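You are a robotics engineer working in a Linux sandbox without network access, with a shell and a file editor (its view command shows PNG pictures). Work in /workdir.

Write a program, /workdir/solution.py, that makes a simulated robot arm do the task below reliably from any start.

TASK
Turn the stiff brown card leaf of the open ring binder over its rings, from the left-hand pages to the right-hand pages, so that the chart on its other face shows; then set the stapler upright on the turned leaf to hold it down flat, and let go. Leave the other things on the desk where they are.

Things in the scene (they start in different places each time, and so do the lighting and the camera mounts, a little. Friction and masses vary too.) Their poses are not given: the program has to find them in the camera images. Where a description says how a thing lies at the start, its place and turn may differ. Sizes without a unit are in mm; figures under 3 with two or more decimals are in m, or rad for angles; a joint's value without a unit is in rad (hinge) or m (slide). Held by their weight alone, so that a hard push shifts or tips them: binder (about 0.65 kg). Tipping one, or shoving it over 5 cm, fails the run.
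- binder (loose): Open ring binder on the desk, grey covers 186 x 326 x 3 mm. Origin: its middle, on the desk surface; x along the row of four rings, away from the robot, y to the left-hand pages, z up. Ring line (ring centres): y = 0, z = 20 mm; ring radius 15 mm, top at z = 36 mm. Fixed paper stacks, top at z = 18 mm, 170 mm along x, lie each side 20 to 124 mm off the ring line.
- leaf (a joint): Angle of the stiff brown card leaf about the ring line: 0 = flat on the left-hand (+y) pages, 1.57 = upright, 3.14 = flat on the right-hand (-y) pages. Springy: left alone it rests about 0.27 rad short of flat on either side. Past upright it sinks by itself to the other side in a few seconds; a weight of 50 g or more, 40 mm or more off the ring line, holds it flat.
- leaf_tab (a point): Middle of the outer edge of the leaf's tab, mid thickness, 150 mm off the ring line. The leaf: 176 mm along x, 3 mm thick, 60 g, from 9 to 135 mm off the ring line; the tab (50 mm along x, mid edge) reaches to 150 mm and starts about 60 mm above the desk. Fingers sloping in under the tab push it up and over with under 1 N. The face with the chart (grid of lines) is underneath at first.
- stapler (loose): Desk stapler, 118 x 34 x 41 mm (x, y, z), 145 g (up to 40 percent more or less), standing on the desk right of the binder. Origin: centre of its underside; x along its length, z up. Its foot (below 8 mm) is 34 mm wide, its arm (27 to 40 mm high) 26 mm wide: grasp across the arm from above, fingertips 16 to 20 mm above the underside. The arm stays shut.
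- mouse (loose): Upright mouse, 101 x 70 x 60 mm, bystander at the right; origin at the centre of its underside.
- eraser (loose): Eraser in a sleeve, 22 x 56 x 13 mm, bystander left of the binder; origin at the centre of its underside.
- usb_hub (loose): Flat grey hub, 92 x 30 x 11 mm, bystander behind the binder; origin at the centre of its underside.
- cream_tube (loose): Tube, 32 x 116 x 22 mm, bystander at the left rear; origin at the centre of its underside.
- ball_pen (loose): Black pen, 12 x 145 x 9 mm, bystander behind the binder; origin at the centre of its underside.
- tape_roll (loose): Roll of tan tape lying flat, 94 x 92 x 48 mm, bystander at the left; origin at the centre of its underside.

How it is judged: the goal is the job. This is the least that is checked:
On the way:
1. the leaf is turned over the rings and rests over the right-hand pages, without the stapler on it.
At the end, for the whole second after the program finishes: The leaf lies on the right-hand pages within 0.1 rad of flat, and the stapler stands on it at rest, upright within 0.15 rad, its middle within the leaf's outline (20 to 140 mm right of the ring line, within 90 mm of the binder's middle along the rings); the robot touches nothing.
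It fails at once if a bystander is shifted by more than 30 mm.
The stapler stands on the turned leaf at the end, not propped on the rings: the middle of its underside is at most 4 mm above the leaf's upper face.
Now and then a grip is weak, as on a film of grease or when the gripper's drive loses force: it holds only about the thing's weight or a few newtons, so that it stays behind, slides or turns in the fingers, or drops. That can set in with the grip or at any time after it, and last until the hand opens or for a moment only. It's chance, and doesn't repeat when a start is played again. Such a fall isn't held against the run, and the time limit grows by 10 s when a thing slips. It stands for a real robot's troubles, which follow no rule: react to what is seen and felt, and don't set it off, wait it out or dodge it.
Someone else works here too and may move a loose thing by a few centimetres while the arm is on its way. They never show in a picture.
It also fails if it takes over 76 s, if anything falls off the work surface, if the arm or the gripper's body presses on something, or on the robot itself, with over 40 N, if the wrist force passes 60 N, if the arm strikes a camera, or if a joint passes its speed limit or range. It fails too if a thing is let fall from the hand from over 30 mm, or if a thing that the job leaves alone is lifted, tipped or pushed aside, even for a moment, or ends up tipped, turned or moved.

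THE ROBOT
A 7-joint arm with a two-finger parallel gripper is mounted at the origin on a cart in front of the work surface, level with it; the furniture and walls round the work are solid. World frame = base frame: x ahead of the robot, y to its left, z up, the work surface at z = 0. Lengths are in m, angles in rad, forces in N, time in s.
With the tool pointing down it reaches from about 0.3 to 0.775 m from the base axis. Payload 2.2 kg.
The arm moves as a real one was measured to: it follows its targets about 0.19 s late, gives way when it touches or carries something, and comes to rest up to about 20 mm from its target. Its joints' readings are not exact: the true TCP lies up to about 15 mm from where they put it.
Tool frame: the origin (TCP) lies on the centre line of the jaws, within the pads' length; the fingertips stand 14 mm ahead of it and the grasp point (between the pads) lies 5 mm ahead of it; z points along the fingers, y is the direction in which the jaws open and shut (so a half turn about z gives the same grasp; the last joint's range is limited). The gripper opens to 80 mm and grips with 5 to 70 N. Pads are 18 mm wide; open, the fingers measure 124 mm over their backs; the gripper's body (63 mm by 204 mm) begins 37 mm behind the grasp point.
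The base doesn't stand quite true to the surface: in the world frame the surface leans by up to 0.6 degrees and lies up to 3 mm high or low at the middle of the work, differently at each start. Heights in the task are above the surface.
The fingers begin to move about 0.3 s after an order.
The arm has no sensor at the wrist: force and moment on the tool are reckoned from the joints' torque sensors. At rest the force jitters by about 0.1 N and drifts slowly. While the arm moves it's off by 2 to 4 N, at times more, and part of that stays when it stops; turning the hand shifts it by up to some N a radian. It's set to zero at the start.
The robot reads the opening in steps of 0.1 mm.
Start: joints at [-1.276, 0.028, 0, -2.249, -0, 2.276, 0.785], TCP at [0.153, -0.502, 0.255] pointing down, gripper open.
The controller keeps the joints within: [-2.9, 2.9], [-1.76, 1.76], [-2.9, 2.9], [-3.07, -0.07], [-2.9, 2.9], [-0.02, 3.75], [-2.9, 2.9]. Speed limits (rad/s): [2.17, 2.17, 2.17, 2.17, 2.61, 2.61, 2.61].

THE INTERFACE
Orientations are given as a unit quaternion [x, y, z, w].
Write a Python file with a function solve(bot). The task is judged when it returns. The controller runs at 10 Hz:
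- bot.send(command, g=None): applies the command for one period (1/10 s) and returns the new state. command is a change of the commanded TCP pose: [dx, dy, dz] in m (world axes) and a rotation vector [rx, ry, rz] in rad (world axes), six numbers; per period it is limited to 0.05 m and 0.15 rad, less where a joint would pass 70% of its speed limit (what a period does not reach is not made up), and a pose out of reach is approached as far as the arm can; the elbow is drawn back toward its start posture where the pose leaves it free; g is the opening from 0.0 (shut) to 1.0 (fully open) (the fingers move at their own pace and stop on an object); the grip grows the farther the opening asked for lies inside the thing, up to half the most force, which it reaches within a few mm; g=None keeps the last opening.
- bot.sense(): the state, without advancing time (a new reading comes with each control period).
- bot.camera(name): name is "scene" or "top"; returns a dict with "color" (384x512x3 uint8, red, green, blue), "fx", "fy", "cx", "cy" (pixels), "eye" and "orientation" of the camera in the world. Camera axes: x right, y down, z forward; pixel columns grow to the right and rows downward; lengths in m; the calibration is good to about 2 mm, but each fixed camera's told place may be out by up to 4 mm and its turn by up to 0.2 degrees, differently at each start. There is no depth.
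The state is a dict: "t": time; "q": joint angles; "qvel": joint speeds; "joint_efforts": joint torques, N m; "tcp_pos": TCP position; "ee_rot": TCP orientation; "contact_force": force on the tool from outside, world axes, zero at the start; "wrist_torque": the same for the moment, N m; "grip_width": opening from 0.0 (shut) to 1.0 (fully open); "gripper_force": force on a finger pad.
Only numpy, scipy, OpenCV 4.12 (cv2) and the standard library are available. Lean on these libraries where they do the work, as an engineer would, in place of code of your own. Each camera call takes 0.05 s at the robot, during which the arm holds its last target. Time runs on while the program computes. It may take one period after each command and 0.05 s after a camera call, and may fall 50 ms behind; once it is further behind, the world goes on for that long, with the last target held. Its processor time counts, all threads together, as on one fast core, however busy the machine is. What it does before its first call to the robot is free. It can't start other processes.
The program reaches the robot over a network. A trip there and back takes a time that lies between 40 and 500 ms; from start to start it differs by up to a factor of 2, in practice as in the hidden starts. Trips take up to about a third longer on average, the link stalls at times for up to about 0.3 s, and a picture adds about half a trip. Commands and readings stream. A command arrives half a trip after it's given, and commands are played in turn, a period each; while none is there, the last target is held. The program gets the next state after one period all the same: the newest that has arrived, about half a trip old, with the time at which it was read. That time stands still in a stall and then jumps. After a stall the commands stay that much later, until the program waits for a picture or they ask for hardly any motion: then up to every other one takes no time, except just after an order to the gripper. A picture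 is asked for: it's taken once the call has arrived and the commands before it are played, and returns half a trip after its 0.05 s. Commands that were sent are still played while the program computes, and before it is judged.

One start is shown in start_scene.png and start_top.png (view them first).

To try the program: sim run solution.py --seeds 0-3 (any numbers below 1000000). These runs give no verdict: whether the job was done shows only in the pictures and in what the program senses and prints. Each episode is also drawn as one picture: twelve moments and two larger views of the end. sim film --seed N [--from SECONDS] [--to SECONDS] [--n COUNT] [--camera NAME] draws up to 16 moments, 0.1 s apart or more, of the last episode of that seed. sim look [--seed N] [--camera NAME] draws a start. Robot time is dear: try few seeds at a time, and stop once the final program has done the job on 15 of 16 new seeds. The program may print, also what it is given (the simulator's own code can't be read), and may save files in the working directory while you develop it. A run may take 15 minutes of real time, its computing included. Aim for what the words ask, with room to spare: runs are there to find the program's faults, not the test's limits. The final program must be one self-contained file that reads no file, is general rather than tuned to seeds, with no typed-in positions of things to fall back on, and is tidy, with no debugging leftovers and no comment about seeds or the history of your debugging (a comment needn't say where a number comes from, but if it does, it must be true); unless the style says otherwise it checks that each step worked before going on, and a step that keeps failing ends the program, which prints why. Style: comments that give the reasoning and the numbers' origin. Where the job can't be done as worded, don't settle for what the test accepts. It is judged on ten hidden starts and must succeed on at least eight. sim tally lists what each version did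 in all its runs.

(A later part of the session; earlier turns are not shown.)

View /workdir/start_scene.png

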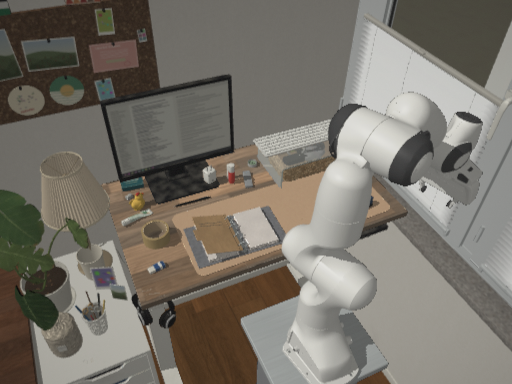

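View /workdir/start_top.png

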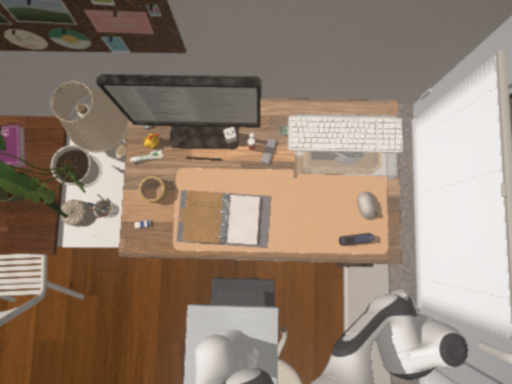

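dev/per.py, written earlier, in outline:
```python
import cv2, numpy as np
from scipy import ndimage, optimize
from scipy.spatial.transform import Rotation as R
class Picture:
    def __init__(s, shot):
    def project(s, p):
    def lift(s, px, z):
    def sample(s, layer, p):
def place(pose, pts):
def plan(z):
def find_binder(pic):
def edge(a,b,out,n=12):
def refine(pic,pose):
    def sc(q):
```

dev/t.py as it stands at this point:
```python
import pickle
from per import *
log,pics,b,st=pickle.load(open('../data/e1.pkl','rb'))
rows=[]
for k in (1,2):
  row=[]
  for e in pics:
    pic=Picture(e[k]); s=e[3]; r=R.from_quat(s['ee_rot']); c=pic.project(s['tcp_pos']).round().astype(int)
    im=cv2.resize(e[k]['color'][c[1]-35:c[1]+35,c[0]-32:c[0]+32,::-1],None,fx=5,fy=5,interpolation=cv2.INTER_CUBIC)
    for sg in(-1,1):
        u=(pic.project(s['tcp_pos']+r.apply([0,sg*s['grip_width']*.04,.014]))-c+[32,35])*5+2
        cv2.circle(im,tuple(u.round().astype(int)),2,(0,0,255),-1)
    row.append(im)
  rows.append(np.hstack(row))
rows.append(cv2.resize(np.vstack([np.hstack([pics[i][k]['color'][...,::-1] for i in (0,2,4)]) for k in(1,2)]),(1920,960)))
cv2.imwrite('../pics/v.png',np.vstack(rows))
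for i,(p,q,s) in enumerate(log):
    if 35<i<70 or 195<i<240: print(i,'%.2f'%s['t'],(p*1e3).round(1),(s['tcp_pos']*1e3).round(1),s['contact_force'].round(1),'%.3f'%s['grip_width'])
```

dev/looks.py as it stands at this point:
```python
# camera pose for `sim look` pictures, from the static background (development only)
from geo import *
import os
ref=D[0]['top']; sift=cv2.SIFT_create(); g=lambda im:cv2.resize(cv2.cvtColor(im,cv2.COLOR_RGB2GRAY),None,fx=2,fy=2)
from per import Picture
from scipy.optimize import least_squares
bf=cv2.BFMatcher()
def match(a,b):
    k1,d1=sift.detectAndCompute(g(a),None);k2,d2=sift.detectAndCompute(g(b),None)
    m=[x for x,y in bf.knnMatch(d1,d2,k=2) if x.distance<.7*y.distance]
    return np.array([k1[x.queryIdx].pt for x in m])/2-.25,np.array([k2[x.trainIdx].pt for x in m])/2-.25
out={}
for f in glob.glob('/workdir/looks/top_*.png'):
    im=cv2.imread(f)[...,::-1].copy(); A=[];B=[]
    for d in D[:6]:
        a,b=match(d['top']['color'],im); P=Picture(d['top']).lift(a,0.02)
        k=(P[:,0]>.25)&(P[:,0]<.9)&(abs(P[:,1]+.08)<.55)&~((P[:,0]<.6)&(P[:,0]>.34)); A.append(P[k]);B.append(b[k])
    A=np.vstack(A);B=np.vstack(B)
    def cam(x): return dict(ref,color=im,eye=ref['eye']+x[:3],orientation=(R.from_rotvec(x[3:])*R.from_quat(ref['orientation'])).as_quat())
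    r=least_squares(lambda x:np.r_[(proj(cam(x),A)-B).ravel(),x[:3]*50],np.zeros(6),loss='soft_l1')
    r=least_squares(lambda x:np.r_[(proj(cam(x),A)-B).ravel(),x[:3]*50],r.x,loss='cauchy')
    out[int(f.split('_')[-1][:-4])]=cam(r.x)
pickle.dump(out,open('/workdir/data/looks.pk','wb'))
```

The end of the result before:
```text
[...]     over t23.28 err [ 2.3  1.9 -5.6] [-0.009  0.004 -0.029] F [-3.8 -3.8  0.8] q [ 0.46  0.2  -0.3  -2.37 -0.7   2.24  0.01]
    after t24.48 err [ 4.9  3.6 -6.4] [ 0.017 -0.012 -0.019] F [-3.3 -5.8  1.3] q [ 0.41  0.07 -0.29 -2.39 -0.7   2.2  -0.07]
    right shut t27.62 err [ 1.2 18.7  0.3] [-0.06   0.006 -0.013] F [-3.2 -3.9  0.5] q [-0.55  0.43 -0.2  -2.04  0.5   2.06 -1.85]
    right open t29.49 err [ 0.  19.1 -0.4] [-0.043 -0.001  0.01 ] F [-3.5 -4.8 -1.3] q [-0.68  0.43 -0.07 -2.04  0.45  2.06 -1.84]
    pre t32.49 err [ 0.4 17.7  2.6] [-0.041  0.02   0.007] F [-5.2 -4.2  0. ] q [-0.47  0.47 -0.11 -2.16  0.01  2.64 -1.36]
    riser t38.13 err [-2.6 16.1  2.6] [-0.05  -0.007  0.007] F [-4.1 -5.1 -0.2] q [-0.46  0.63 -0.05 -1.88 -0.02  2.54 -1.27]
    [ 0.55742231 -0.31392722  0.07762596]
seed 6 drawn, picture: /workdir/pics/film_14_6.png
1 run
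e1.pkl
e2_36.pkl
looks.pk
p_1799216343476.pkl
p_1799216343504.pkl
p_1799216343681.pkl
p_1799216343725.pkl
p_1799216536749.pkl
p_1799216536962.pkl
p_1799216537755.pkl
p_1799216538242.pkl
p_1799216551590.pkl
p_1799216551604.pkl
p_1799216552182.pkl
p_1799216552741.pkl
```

```bash
cd /workdir/dev; cat > t.py <<'E'
import pickle
from per import *
log,pics,b,st=pickle.load(open('../data/e2_36.pkl','rb'))
row=[]
for e in [pics[i] for i in (0,1,3,6,7,9)]:
    k=1
    pic=Picture(e[k]); s=e[3]; r=R.from_quat(s['ee_rot']); c=pic.project(s['tcp_pos']).round().astype(int)
    im=cv2.resize(e[k]['color'][c[1]-25:c[1]+25,c[0]-20:c[0]+20,::-1],None,fx=8,fy=8,interpolation=cv2.INTER_NEAREST)
    for sg in(-1,1):
        u=(pic.project(s['tcp_pos']+r.apply([0,sg*s['grip_width']*.04,.014]))-c+[20,25])*8+4
        cv2.circle(im,tuple(u.round().astype(int)),2,(0,0,255),-1)
    row.append(im)
rows=[np.hstack(row)]
for ii in((0,3,4,5),(6,7,8,9)):
  rows.append(cv2.resize(np.vstack([np.hstack([pics[i][k]['color'][100:300,110:410,::-1] for i in ii]) for k in(1,2)]),(1920,640)))
cv2.imwrite('../pics/v.png',np.vstack(rows))
for i,(p,q,s) in enumerate(log):
    if 55<i<75 or 195<i<235: print(i,'%.2f'%s['t'],(p*1e3).round(1),(s['tcp_pos']*1e3).round(1),s['contact_force'].round(1),s['qvel'].round(1))
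E
python3 t.py
```

View /workdir/pics/v.png

```text
56 5.90 [465.  -35.7  69.6] [460.  -35.6  80.3] [-3.2 -4.1  1.5] [ 0.1  0.  -0.1  0.  -0.   0.   0. ]
57 6.03 [465.  -35.7  67.6] [459.5 -36.2  79.4] [-3.3 -3.   1.1] [ 0.1  0.  -0.1  0.  -0.  -0.  -0. ]
58 6.09 [465.  -35.7  65.6] [459.3 -36.4  78.6] [-3.2 -3.5  1.7] [ 0.1  0.  -0.1  0.  -0.   0.   0. ]
59 6.20 [465.  -35.7  63.6] [459.1 -36.6  76.8] [-2.6 -3.8  1.7] [ 0.1  0.  -0.1  0.   0.   0.   0. ]
60 6.32 [465.  -35.7  61.6] [459.1 -36.7  74.4] [-2.8 -3.   1.9] [ 0.1  0.1 -0.1  0.  -0.   0.   0. ]
61 6.38 [465.  -35.7  59.6] [459.1 -36.8  73.1] [-3.5 -3.5  1.6] [ 0.1  0.1 -0.1  0.   0.   0.1 -0. ]
62 6.53 [465.  -35.7  57.6] [459.2 -37.   70.2] [-4.8 -4.5  0.7] [ 0.1  0.1 -0.1  0.  -0.   0.1  0. ]
63 6.63 [465.  -35.7  55.6] [459.3 -37.1  68.1] [-4.1 -4.5  0.7] [ 0.1  0.1 -0.1  0.  -0.   0.1 -0. ]
64 6.72 [465.  -35.7  53.6] [459.4 -37.2  66.5] [-3.  -4.4  0.6] [ 0.1  0.1 -0.1  0.   0.   0.1 -0. ]
65 6.81 [465.  -35.7  51.6] [459.4 -37.2  64.8] [-3.  -3.5  1. ] [ 0.1  0.1 -0.1  0.   0.   0.1  0. ]
66 6.92 [465.  -35.7  49.6] [459.5 -37.3  62.6] [-3.1 -3.8  1.2] [ 0.1  0.1 -0.1  0.   0.   0.1 -0. ]
67 7.03 [465.  -35.7  47.6] [459.6 -37.4  60.5] [-4.  -3.7  1.7] [ 0.1  0.1 -0.1  0.  -0.   0.1 -0. ]
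68 7.11 [465.  -35.7  45.6] [459.7 -37.5  59. ] [-4.5 -4.3  1.7] [ 0.1  0.1 -0.1  0.   0.   0.1  0. ]
69 7.22 [465.  -35.7  43.6] [459.7 -37.6  57. ] [-4.  -5.   2.4] [ 0.1  0.1 -0.1  0.   0.   0.1 -0. ]
70 7.31 [465.  -35.7  41.6] [459.8 -37.7  55.2] [-3.6 -4.   2.7] [ 0.1  0.1 -0.1  0.   0.   0.   0. ]
71 7.42 [465.  -35.7  39.6] [459.8 -37.7  52.9] [-2.9 -4.3  2.2] [ 0.1  0.1 -0.1  0.   0.   0.1 -0. ]
72 7.53 [465.  -35.7  37.6] [459.9 -37.7  51. ] [-3.  -4.9  2.2] [ 0.1  0.1 -0.1  0.   0.   0.  -0. ]
73 7.63 [465.  -35.7  35.6] [459.9 -37.7  48.9] [-2.6 -4.9  2.6] [ 0.1  0.1 -0.1  0.   0.   0.  -0. ]
74 7.72 [465.  -35.7  33.6] [460.  -37.7  47.1] [-2.8 -3.6  2.6] [ 0.1  0.1 -0.1  0.   0.   0.1  0. ]
196 24.57 [465.4 -26.4 199.3] [470.3 -19.8 193.2] [-3.  -5.7  0.8] [ 0.  0.  0. -0.  0.  0. -0.]
197 24.68 [464.2 -34.1 197.3] [470.3 -19.8 193.2] [-2.9 -5.7  1. ] [ 0. -0.  0. -0.  0.  0. -0.]
198 24.77 [462.4 -46.3 194.1] [470.2 -19.9 193.2] [-3.  -5.5  1. ] [-0.  0.  0. -0. -0. -0.  0.]
199 24.84 [460.  -62.3 189.9] [470.1 -20.5 193.1] [-2.9 -5.2  1.8] [-0.1  0.   0.  -0.  -0.   0.  -0. ]
200 24.97 [457.2 -81.4 184.9] [469.2 -25.5 192.4] [-3.  -3.7  1.8] [-0.2 -0.   0.  -0.1 -0.   0.1 -0.2]
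201 25.07 [ 453.9 -103.1  179.3] [469.2 -33.9 190.4] [-2.6 -3.1  2.7] [-0.3 -0.  -0.  -0.1  0.1  0.4 -0.4]
202 25.18 [ 450.4 -126.6  173.1] [467.9 -47.7 186.1] [-3.  -1.9  2.5] [-0.4 -0.1 -0.1 -0.2  0.4  0.6 -0.7]
203 25.27 [ 446.7 -151.4  166.6] [465.6 -65.5 181.5] [-3.7 -2.7  2.8] [-0.5 -0.1 -0.2 -0.2  0.6  0.6 -1. ]
204 25.34 [ 442.9 -176.8  160. ] [463.4 -78.9 178.4] [-2.2 -3.8  0.7] [-0.5 -0.  -0.2 -0.2  0.8  0.7 -1.2]
205 25.47 [ 439.1 -202.2  153.4] [ 458.  -106.   172.5] [-2.3 -5.1  1.3] [-0.5  0.  -0.2 -0.1  1.3  0.5 -1.7]
206 25.57 [ 435.4 -227.   146.9] [ 452.1 -128.5  169.6] [-2.6 -3.4  0.7] [-0.4  0.  -0.2 -0.1  1.4  0.3 -1.8]
207 25.68 [ 431.9 -250.6  140.7] [ 445.1 -151.   167.3] [-3.  -4.1  1.6] [-0.4  0.1 -0.2  0.   1.5  0.  -1.8]
208 25.77 [ 428.6 -272.2  135.1] [ 438.8 -167.8  163.8] [-2.5 -4.5  0.1] [-0.4  0.2 -0.1  0.1  1.4 -0.  -1.7]
209 25.86 [ 425.8 -291.3  130.1] [ 434.2 -185.1  159.5] [-3.2 -3.1  0.7] [-0.5  0.3 -0.   0.2  1.4 -0.2 -1.7]
210 25.98 [ 423.4 -307.3  125.9] [ 428.  -209.2  152.9] [-4.1 -4.  -0. ] [-0.6  0.4 -0.   0.5  1.1 -0.6 -1.5]
211 26.01 [ 421.6 -319.5  122.7] [ 426.3 -216.9  151.2] [-3.5 -3.7 -1. ] [-0.7  0.5  0.   0.6  1.  -0.7 -1.4]
212 26.17 [ 420.4 -327.3  120.7] [ 419.1 -253.4  143.7] [-2.8 -3.5 -1.3] [-0.8  0.5  0.1  0.7  0.6 -0.8 -1. ]
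213 26.27 [ 420. -330.  120.] [ 415.9 -273.4  139. ] [-3.2 -5.2 -0.5] [-0.7  0.5  0.2  0.7  0.4 -0.7 -0.7]
214 26.37 [ 420. -330.  120.] [ 413.9 -289.3  134.2] [-3.1 -4.5  0. ] [-0.5  0.4  0.2  0.5  0.2 -0.6 -0.4]
215 26.48 [ 420. -330.  120.] [ 413.2 -301.   129.2] [-4.7 -3.6 -0.2] [-0.5  0.4  0.2  0.5  0.1 -0.5 -0.3]
216 26.57 [ 420. -330.  120.] [ 413.4 -308.3  125.6] [-3.6 -4.1 -0.3] [-0.4  0.3  0.2  0.3  0.  -0.3 -0.1]
217 26.68 [ 420. -330.  120.] [ 414.4 -313.1  122.4] [-3.2 -3.6 -0.4] [-0.2  0.1  0.2  0.2 -0.  -0.1 -0. ]
218 26.77 [ 420. -330.  120.] [ 416.4 -313.9  120.8] [-2.6 -3.5 -0.3] [-0.2  0.   0.2  0.1  0.  -0.   0. ]
219 26.87 [ 420. -330.  120.] [ 418.3 -312.9  120.6] [-3.8 -2.6 -0. ] [-0.1 -0.   0.2  0.  -0.   0.   0. ]
220 27.72 [ 420. -330.  120.] [ 421.3 -311.2  120.3] [-3.5 -4.   0.1] [-0.  0.  0.  0. -0. -0.  0.]
221 27.77 [ 420. -330.  120.] [ 421.3 -311.1  120.3] [-3.6 -3.9  0.1] [-0.  0.  0.  0.  0. -0. -0.]
222 27.93 [ 420. -330.  120.] [ 421.3 -311.1  120.3] [-3.8 -4.2  0.1] [-0.  0.  0.  0. -0.  0.  0.]
223 28.02 [ 420. -330.  120.] [ 421.3 -310.9  120.2] [-3.4 -3.7  0.1] [-0.1  0.   0.1  0.  -0.   0.  -0. ]
224 28.09 [ 420. -330.  120.] [ 421.3 -310.8  120.1] [-3.7 -4.2  0.2] [-0.1 -0.   0.1  0.  -0.   0.   0. ]
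225 28.23 [ 420. -330.  120.] [ 421.1 -310.8  119.9] [-3.3 -4.   0.2] [-0.1  0.   0.1  0.  -0.   0.  -0. ]
226 28.27 [ 420. -330.  120.] [ 421.  -310.9  119.8] [-3.6 -3.6  0.1] [-0.1  0.   0.1  0.  -0.   0.   0. ]
227 28.41 [ 420. -330.  120.] [ 420.7 -311.   119.7] [-3.1 -3.4 -0.4] [-0.1 -0.   0.1  0.  -0.   0.  -0. ]
228 28.52 [ 420. -330.  120.] [ 420.5 -311.   119.6] [-3.  -3.5 -1. ] [-0.1 -0.   0.1 -0.  -0.   0.   0. ]
229 28.59 [ 420. -330.  120.] [ 420.4 -311.1  119.5] [-2.9 -3.8 -0.6] [-0.1 -0.   0.1  0.  -0.   0.  -0. ]
230 28.72 [ 420. -330.  120.] [ 420.3 -311.   119.5] [-3.2 -4.3 -1.5] [-0.1  0.   0.1  0.  -0.   0.   0. ]
231 28.82 [ 420. -330.  120.] [ 420.2 -311.   119.4] [-2.9 -4.4 -1. ] [-0.1 -0.   0.1  0.  -0.  -0.   0. ]
232 29.59 [ 420. -330.  120.] [ 420.1 -310.9  119.6] [-3.  -4.5 -1.4] [ 0. -0.  0. -0. -0.  0.  0.]
233 29.68 [ 421.4 -330.   119.4] [ 420.1 -310.8  119.6] [-3.1 -4.7 -1.5] [ 0. -0. -0. -0. -0. -0. -0.]
234 29.80 [ 425.2 -330.   117.9] [ 420.1 -310.8  119.6] [-3.1 -4.8 -1.3] [-0. -0.  0. -0. -0.  0.  0.]
```

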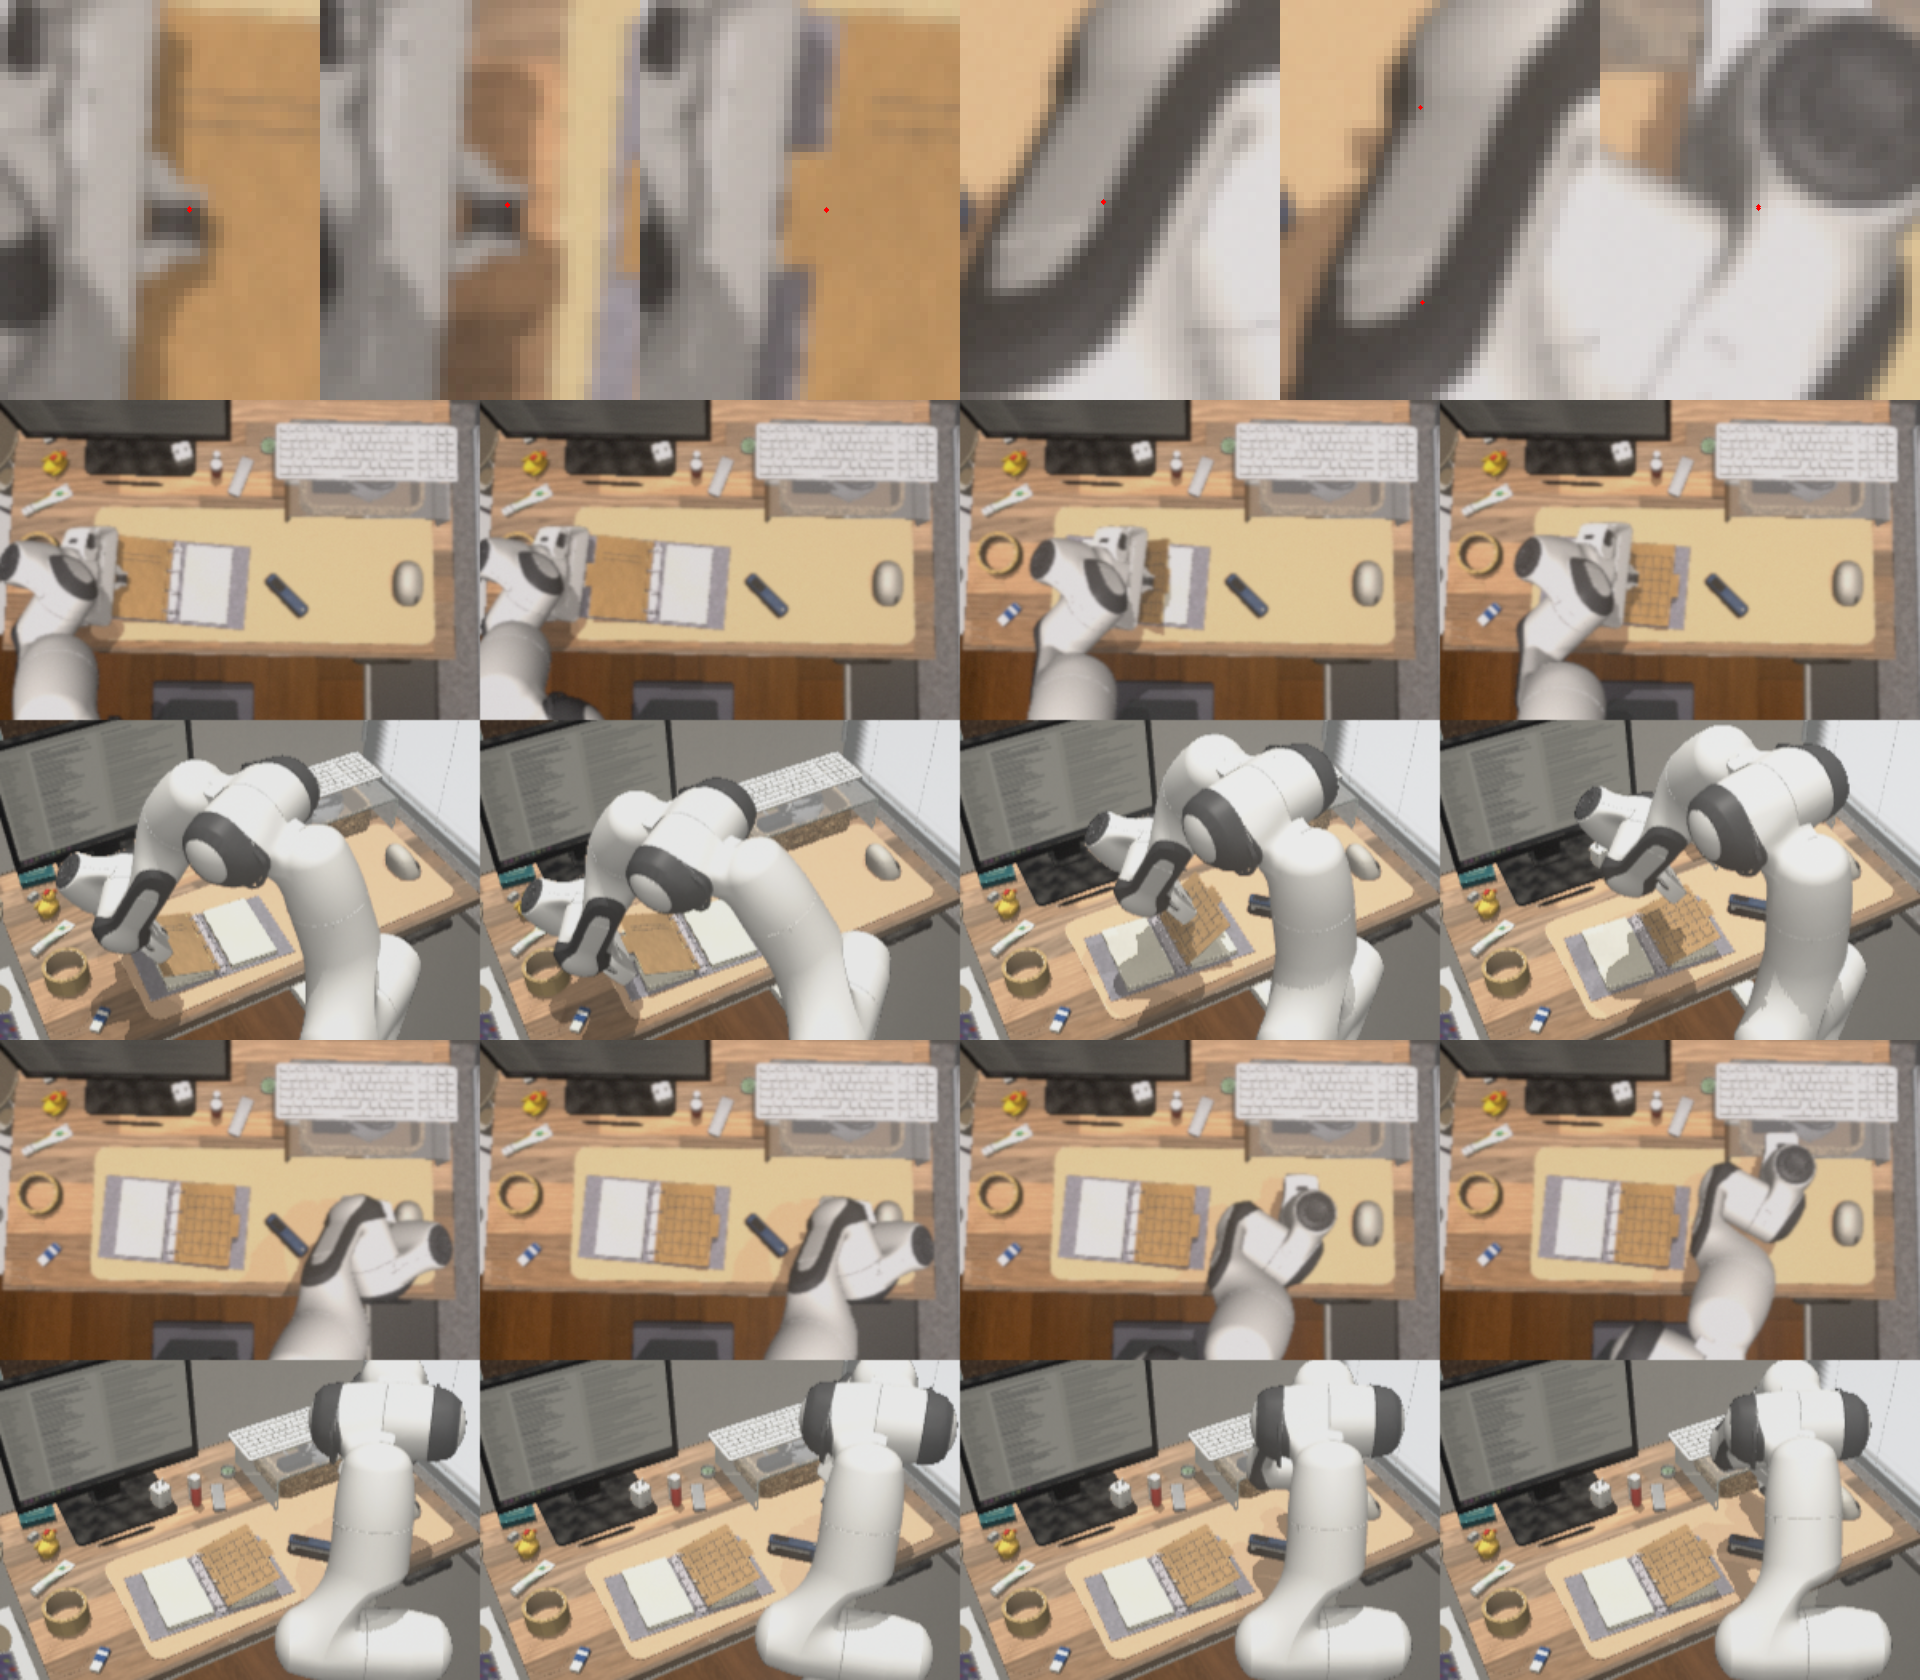

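```bash
cd /workdir; for s in $(seq 64 159); do p=$(sim look --seed $s --camera top | awk '{print $2}'); mv $p looks/top_$s.png; done; cd dev; python3 looks.py; cat > t.py <<'E'
import pickle,time
from per import *
L=pickle.load(open('../data/looks.pk','rb')); rec=[]
def crop(pic,pose,z,hx,hy):
    x,y=np.meshgrid(np.arange(hx,-hx,-.001),np.arange(hy,-hy,-.001),indexing='ij')
    uv=pic.project(place(pose,np.stack([x,y,0*x+z],-1))).astype(np.float32)
    return cv2.remap(pic.rgb.astype(np.uint8),uv[...,0],uv[...,1],cv2.INTER_CUBIC)[...,::-1].copy()
for s in sorted(L):
    pic=Picture(L[s]); c,p=find_binder(pic); q,f=refine(pic,p); st=find_stapler(pic)
    if st is None or c<.75 or not .1<st[2][1]<.12: print('odd',s,c,st); continue
    sp=st[1]
    g=plan(.04); B=pic.sample(pic.warm,g).astype(np.float32); k=np.zeros((33,33),np.float32); cv2.circle(k,(16,16),8,-1,-1)
    sc=cv2.filter2D(np.clip(B,0.0,.15),-1,k); sc[(g[...,1]>-.42)|(g[...,1]<-.53)|(g[...,0]>.58)|(g[...,0]<.38)]=-99
    m=g[np.unravel_index(sc.argmax(),sc.shape)]
    d=R.from_rotvec([0,0,-sp[2]]).apply(m-[*sp[:2],0]); dm=np.hypot(max(abs(d[0])-.02,0),d[1])
    tab=place(q,[0,.163,0]); dt=np.hypot(*(tab[:2]-[.55,.3]))
    ext=sp[0]+.102*abs(np.sin(sp[2]))+.025*abs(np.cos(sp[2]))
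    rec.append((s,dm,dt,ext,crop(pic,sp,.03,.12,.12),crop(pic,[*tab[:2],q[2]],.02,.12,.12),sp,q))
def show(key,i):
    r=sorted(rec,key=key)[:16]; ims=[]
    for e in r:
        im=e[i].copy(); cv2.putText(im,str(e[0]),(2,14),0,.5,(0,0,255)); 
        for o in (-50,0,50): cv2.line(im,(120+o,110),(120+o,130),(0,255,0))
        ims.append(im)
    return np.vstack([np.hstack(ims[:8]),np.hstack(ims[8:])])
cv2.imwrite('../pics/v.png',np.vstack([show(lambda e:e[1],4),show(lambda e:e[2],5)]))
print([(e[0],e[6].round(3)) for e in sorted(rec,key=lambda e:-e[3])[:14]]); print(np.mean([e[3]>.6 for e in rec]))
Q=np.array([e[7] for e in rec]);S=np.array([e[6] for e in rec]);print(Q.min(0),Q.max(0),S.min(0),S.max(0))
E
python3 t.py
```

View /workdir/pics/v.png

```text
odd 71 0.85902816 None
odd 100 0.8514632 (np.float32(0.020822791), array([ 0.40951115, -0.25600535,  1.62907463]), array([0.02770909, 0.08259811]))
odd 116 0.85653085 (np.float32(0.009584379), array([ 0.53262383, -0.36836785,  2.95486313]), array([0.02384716, 0.09963755]))
[(151, array([ 0.583, -0.31 ,  1.672])), (13, array([ 0.577, -0.312,  1.448])), (102, array([ 0.559, -0.26 ,  1.537])), (24, array([ 0.556, -0.363,  1.984])), (1, array([ 0.548, -0.269,  1.817])), (4, array([ 0.549, -0.323,  2.102])), (97, array([ 0.532, -0.283,  1.953])), (14, array([ 0.533, -0.37 ,  1.065])), (158, array([ 0.529, -0.326,  2.038])), (48, array([ 0.534, -0.282,  2.228])), (99, array([ 0.525, -0.309,  1.707])), (128, array([ 0.526, -0.231,  1.126])), (38, array([ 0.534, -0.283,  2.252])), (21, array([ 0.533, -0.201,  0.878]))]
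0.2229299363057325
[ 0.43390136 -0.08889328 -0.27460579] [0.5673689  0.12611591 0.27460302] [ 0.38401212 -0.45858956 -3.13714821] [ 0.58299174 -0.18284091  3.08470673]
```

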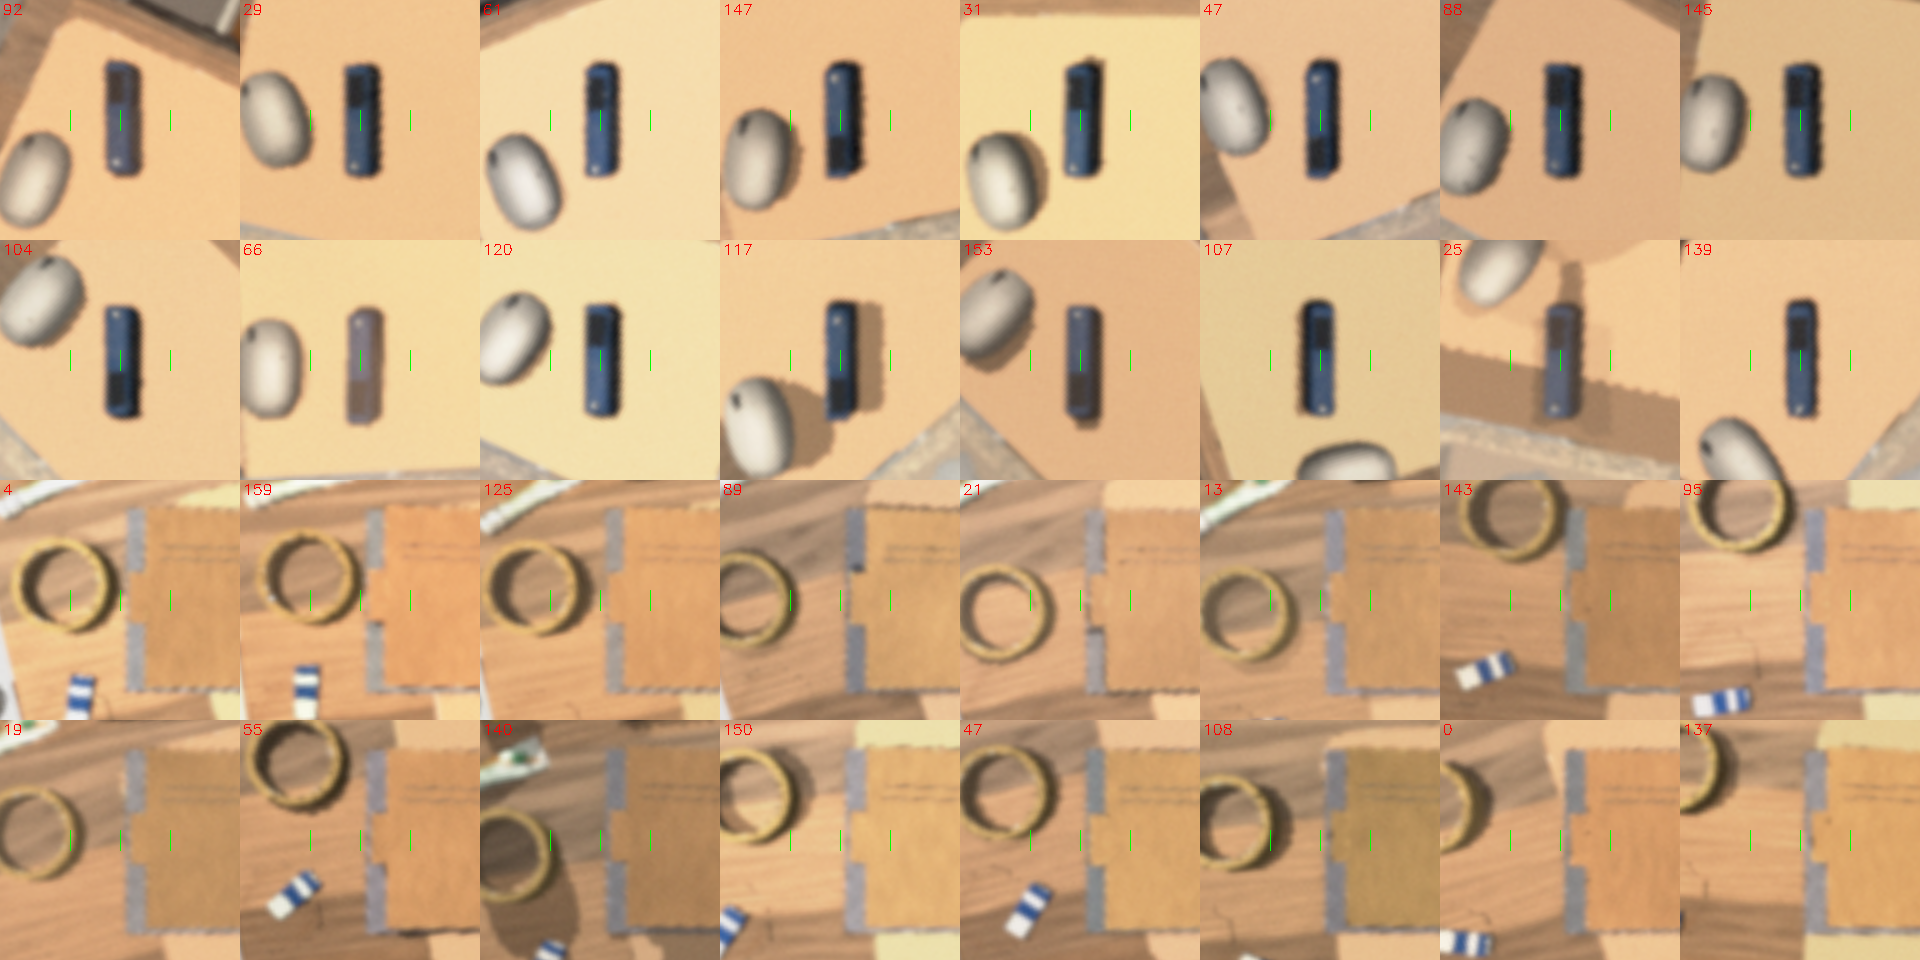

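```bash
cd /workdir; cat > dev/exp3_body.py <<'E'
import pickle
from collections import deque
def hand(yaw,pitch=0.,roll=0.):
    return R.from_euler('ZYX',[yaw,pitch,np.pi+roll])
class Arm:
    def __init__(s,bot):
        s.bot=bot; s.st=bot.sense(); s.p=np.array(s.st['tcp_pos']); s.r=R.from_quat(s.st['ee_rot']); s.log=[]; s.pics=[]
        s.trail=deque([(s.p,s.r)]*7,7); s.fresh=True
    def step(s,p,r,g=None,trim=True):
        d=np.r_[p-s.p,(r*s.r.inv()).as_rotvec()]
        if trim and s.fresh:
            P=np.array([a for a,_ in s.trail]); seg=np.diff(P,axis=0); m=s.st['tcp_pos']
            u=np.clip(((m-P[:-1])*seg).sum(1)/((seg**2).sum(1)+1e-12),0,1); e=P[:-1]+u[:,None]*seg-m
            if np.linalg.norm(seg,axis=1).max()<.015: d[:3]+=.18*np.clip(e[np.linalg.norm(e,axis=1).argmin()],-.02,.02)
            if (s.trail[0][1]*r.inv()).magnitude()<.02: d[3:]+=.12*(r*R.from_quat(s.st['ee_rot']).inv()).as_rotvec()
        t=s.st['t']; s.st=s.bot.send(d,g); s.fresh=s.st['t']>t; s.p,s.r=np.array(p),r; s.trail.append((s.p,r))
        s.log.append((s.p,r.as_quat(),s.st))
    def move(s,p,r,v=.3,w=1.1,g=None):
        p=np.array(p);p0,r0=s.p,s.r; rv=(r*r0.inv()).as_rotvec()
        n=int(np.ceil(15*max(np.linalg.norm(p-p0)/v,np.linalg.norm(rv)/w)))+2
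        for u in np.arange(1,n+1)/n:
            u=u*u*(3-2*u); s.step(p0+u*(p-p0),R.from_rotvec(u*rv)*r0,g)
    def wait(s,n,g=None,trim=True):
        for _ in range(n): s.step(s.p,s.r,g,trim)
    def rep(s,tag):
        print(tag,'t%.2f'%s.st['t'],(s.st['tcp_pos']*1e3).round(1),'err',((s.st['tcp_pos']-s.p)*1e3).round(1),(R.from_quat(s.st['ee_rot'])*s.r.inv()).as_rotvec().round(3),'F',s.st['contact_force'].round(1))
    def snap(s,tag):
        a=s.bot.camera('top');s.st=s.bot.sense();b=s.bot.camera('scene');  s.pics.append((tag,a,b,s.st)); s.rep(tag)
    def touch(s,d,n):
        d=np.array(d,float);f0=s.st['contact_force']
        for i in range(n):
            if -(s.st['contact_force']-f0)@d>6: break
            s.step(s.p+.003*d,s.r)
        s.wait(2,trim=False); s.rep('touch'); z=s.st['tcp_pos']; s.step(z-.01*d,s.r,trim=False); s.wait(1,trim=False); return z
def solve(bot):
    a=Arm(bot); pic=Picture(bot.camera('top')); b=refine(pic,find_binder(pic)[1])[0]; st=find_stapler(pic)[1]; print(b,st)
    try:
        H=hand(b[2]+np.pi/2,.6); tip=H.apply([0,0,.014])
        a.move([.42,-.25,.22],hand(0),g=0.); 
        a.move(place(b,[0,-.08,.055])-tip,H); a.wait(4); z=a.touch([0,0,-1],25); dz=z[2]+tip[2]-.009*np.sin(.6)-.018; print('dz',dz); up=np.array([0,0,dz])-tip
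        a.move(place(b,[0,-.07,.11])+up,H)
        a.move(place(b,[-.03,.09,.10])+up,H); a.wait(6); a.snap('leaf shut')
        a.move([.45,-.1,.15],hand(np.pi/2)); a.move([.47,-.35,.09],hand(np.pi/2)); a.wait(5); a.snap('disc')
        a.move([.47,-.35,.045],hand(np.pi/2)); a.wait(4); z=a.touch([0,0,-1],25); print('dz',z[2]-.014)
        a.move([.47,-.35,.045],hand(np.pi/2)); a.wait(6); a.touch([1,0,0],30); a.wait(3); a.snap('riser')
        a.move([.47,-.35,.10],hand(np.pi/2)); a.move([.42,-.33,.12],hand(0)); a.wait(5); a.snap('disc2')
    finally:
        pickle.dump((a.log,a.pics,b,st),open('/workdir/data/e3_%d.pkl'%(b[1]*1000),'wb'))
E
cat dev/per.py dev/exp3_body.py > dev/exp3.py; sim run dev/exp3.py --seeds 3;  sim run dev/exp3.py --seeds 6; sim run dev/exp3.py --seeds 18
```

```text
seed 3: ran (27.54 s)
  peaks (forces smoothed over 0.04 s; joint_speed as a share of its limit): {'wrist_N': 20.49, 'joint_speed': 0.57}; upsets: ['stapler was moved 25 mm at 2.0 s']
  printed:
    [0.45037706 0.02959897 0.04911614] [ 0.53696437 -0.20849025 -2.43755933]
    touch t7.25 [455.7 -42.6  32.8] err [ 1.8 -0.2 17.2] [-0.014  0.016  0.016] F [-4.8 -1.8  8.6]
    dz -0.0018485222074447194
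    leaf shut t10.17 [418.9 125.  108.6] err [ 3.3 -0.9 -1.2] [0.    0.006 0.005] F [-1.2 -1.4 -0.3]
    disc t14.32 [ 470.4 -345.3   90.3] err [0.4 4.7 0.3] [-0.004 -0.008  0.002] F [-1.9 -1.1 -1.8]
    touch t17.38 [ 471.2 -353.4   15.4] err [ 1.2 -3.4 18.4] [-0.002 -0.002  0.017] F [-4.4  1.5  8.5]
    dz 0.0013569174327996147
    touch t20.85 [ 509.1 -346.8   48.3] err [-26.9   3.2   3.3] [ 0.015  0.021 -0.002] F [-13.6  -0.7   1.2]
    riser t21.67 [ 509.1 -354.3   35.7] err [ 10.   -7.5 -12.6] [ 0.002  0.022 -0.001] F [-1.4 -2.2 -0.9]
    disc2 t25.80 [ 417.3 -327.   120.5] err [-2.7  3.   0.5] [-0.008  0.023  0.01 ] F [-1.  -0.7 -1.5]
seed 3 drawn, picture: /workdir/pics/film_15_3.png
1 run
seed 6: ran (27.44 s)
  peaks (forces smoothed over 0.04 s; joint_speed as a share of its limit): {'wrist_N': 23.91, 'joint_speed': 0.56}
  printed:
    [ 0.46995095  0.03622418 -0.06941219] [ 0.44568487 -0.21382406  0.79734394]
    touch t7.03 [465.5 -36.3  39.2] err [ 0.6 -0.6 23.6] [-0.022  0.016  0.026] F [-8.  -3.2 12.7]
    dz 0.004532695792648242
    leaf shut t10.04 [450.4 136.3 113.2] err [ 3.6  0.3 -2.9] [-0.001  0.011  0.007] F [-3.3 -3.2  1. ]
    disc t14.22 [ 470.1 -343.9   90.3] err [0.1 6.1 0.3] [-0.006 -0.014  0.002] F [-3.6 -4.  -0.4]
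    touch t17.05 [ 471.4 -354.2   21.9] err [ 1.4 -4.2 21.9] [0.004 0.002 0.015] F [-7.  -2.9  8.4]
    dz 0.007872904705779492
    touch t20.64 [ 511.1 -347.2   47.6] err [-24.9   2.8   2.6] [ 0.014  0.018 -0.002] F [-14.1  -4.2   2.6]
    riser t21.54 [ 510.4 -353.1   36.2] err [  9.2  -5.9 -11.5] [ 0.005  0.022 -0.   ] F [-3.8 -4.4  0.6]
    disc2 t25.75 [ 418.2 -326.6  120.5] err [-1.8  3.4  0.5] [-0.007  0.023  0.009] F [-3.3 -0.5  0.7]
seed 6 drawn, picture: /workdir/pics/film_16_6.png
1 run
seed 18: ran (27.07 s)
  peaks (forces smoothed over 0.04 s; joint_speed as a share of its limit): {'wrist_N': 19.59, 'joint_speed': 0.51}; upsets: ['stapler was moved 35 mm at 2.2 s']
  printed:
    [ 0.51214265  0.04085698 -0.23129511] [ 0.42844302 -0.22834935  0.91308487]
    touch t6.93 [496.7 -30.2  38. ] err [ 1.1 -0.9 25.4] [-0.025  0.006  0.002] F [-1.3 -3.9 13.3]
    dz 0.003327216436212317
    leaf shut t9.97 [508.4 145.1 110.8] err [ 3.1  2.  -4.1] [-0.003  0.011  0.003] F [ 1.3 -3.1  2.3]
    disc t14.15 [ 469.4 -343.1   90.6] err [-0.6  6.9  0.6] [-0.005 -0.011  0.   ] F [ 3.  -3.1 -0.1]
    touch t16.94 [ 470.3 -351.3   20.2] err [ 0.3 -1.3 17.2] [ 0.001 -0.     0.017] F [-1.  -0.4 10. ]
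    dz 0.006177372405896537
    touch t20.43 [ 509.9 -349.9   43.7] err [-26.1   0.1  -1.3] [ 0.012  0.019 -0.001] F [-8.7 -1.2  3.7]
    riser t21.25 [ 505.  -353.    35.4] err [ 5.2 -3.  -8.4] [ 0.006  0.019 -0.004] F [ 2.9 -2.6 -0.5]
    disc2 t25.38 [ 419.6 -328.2  119.4] err [-0.4  1.8 -0.6] [-0.013  0.019  0.013] F [ 1.7 -1.7  0.7]
seed 18 drawn, picture: /workdir/pics/film_17_18.png
1 run
```

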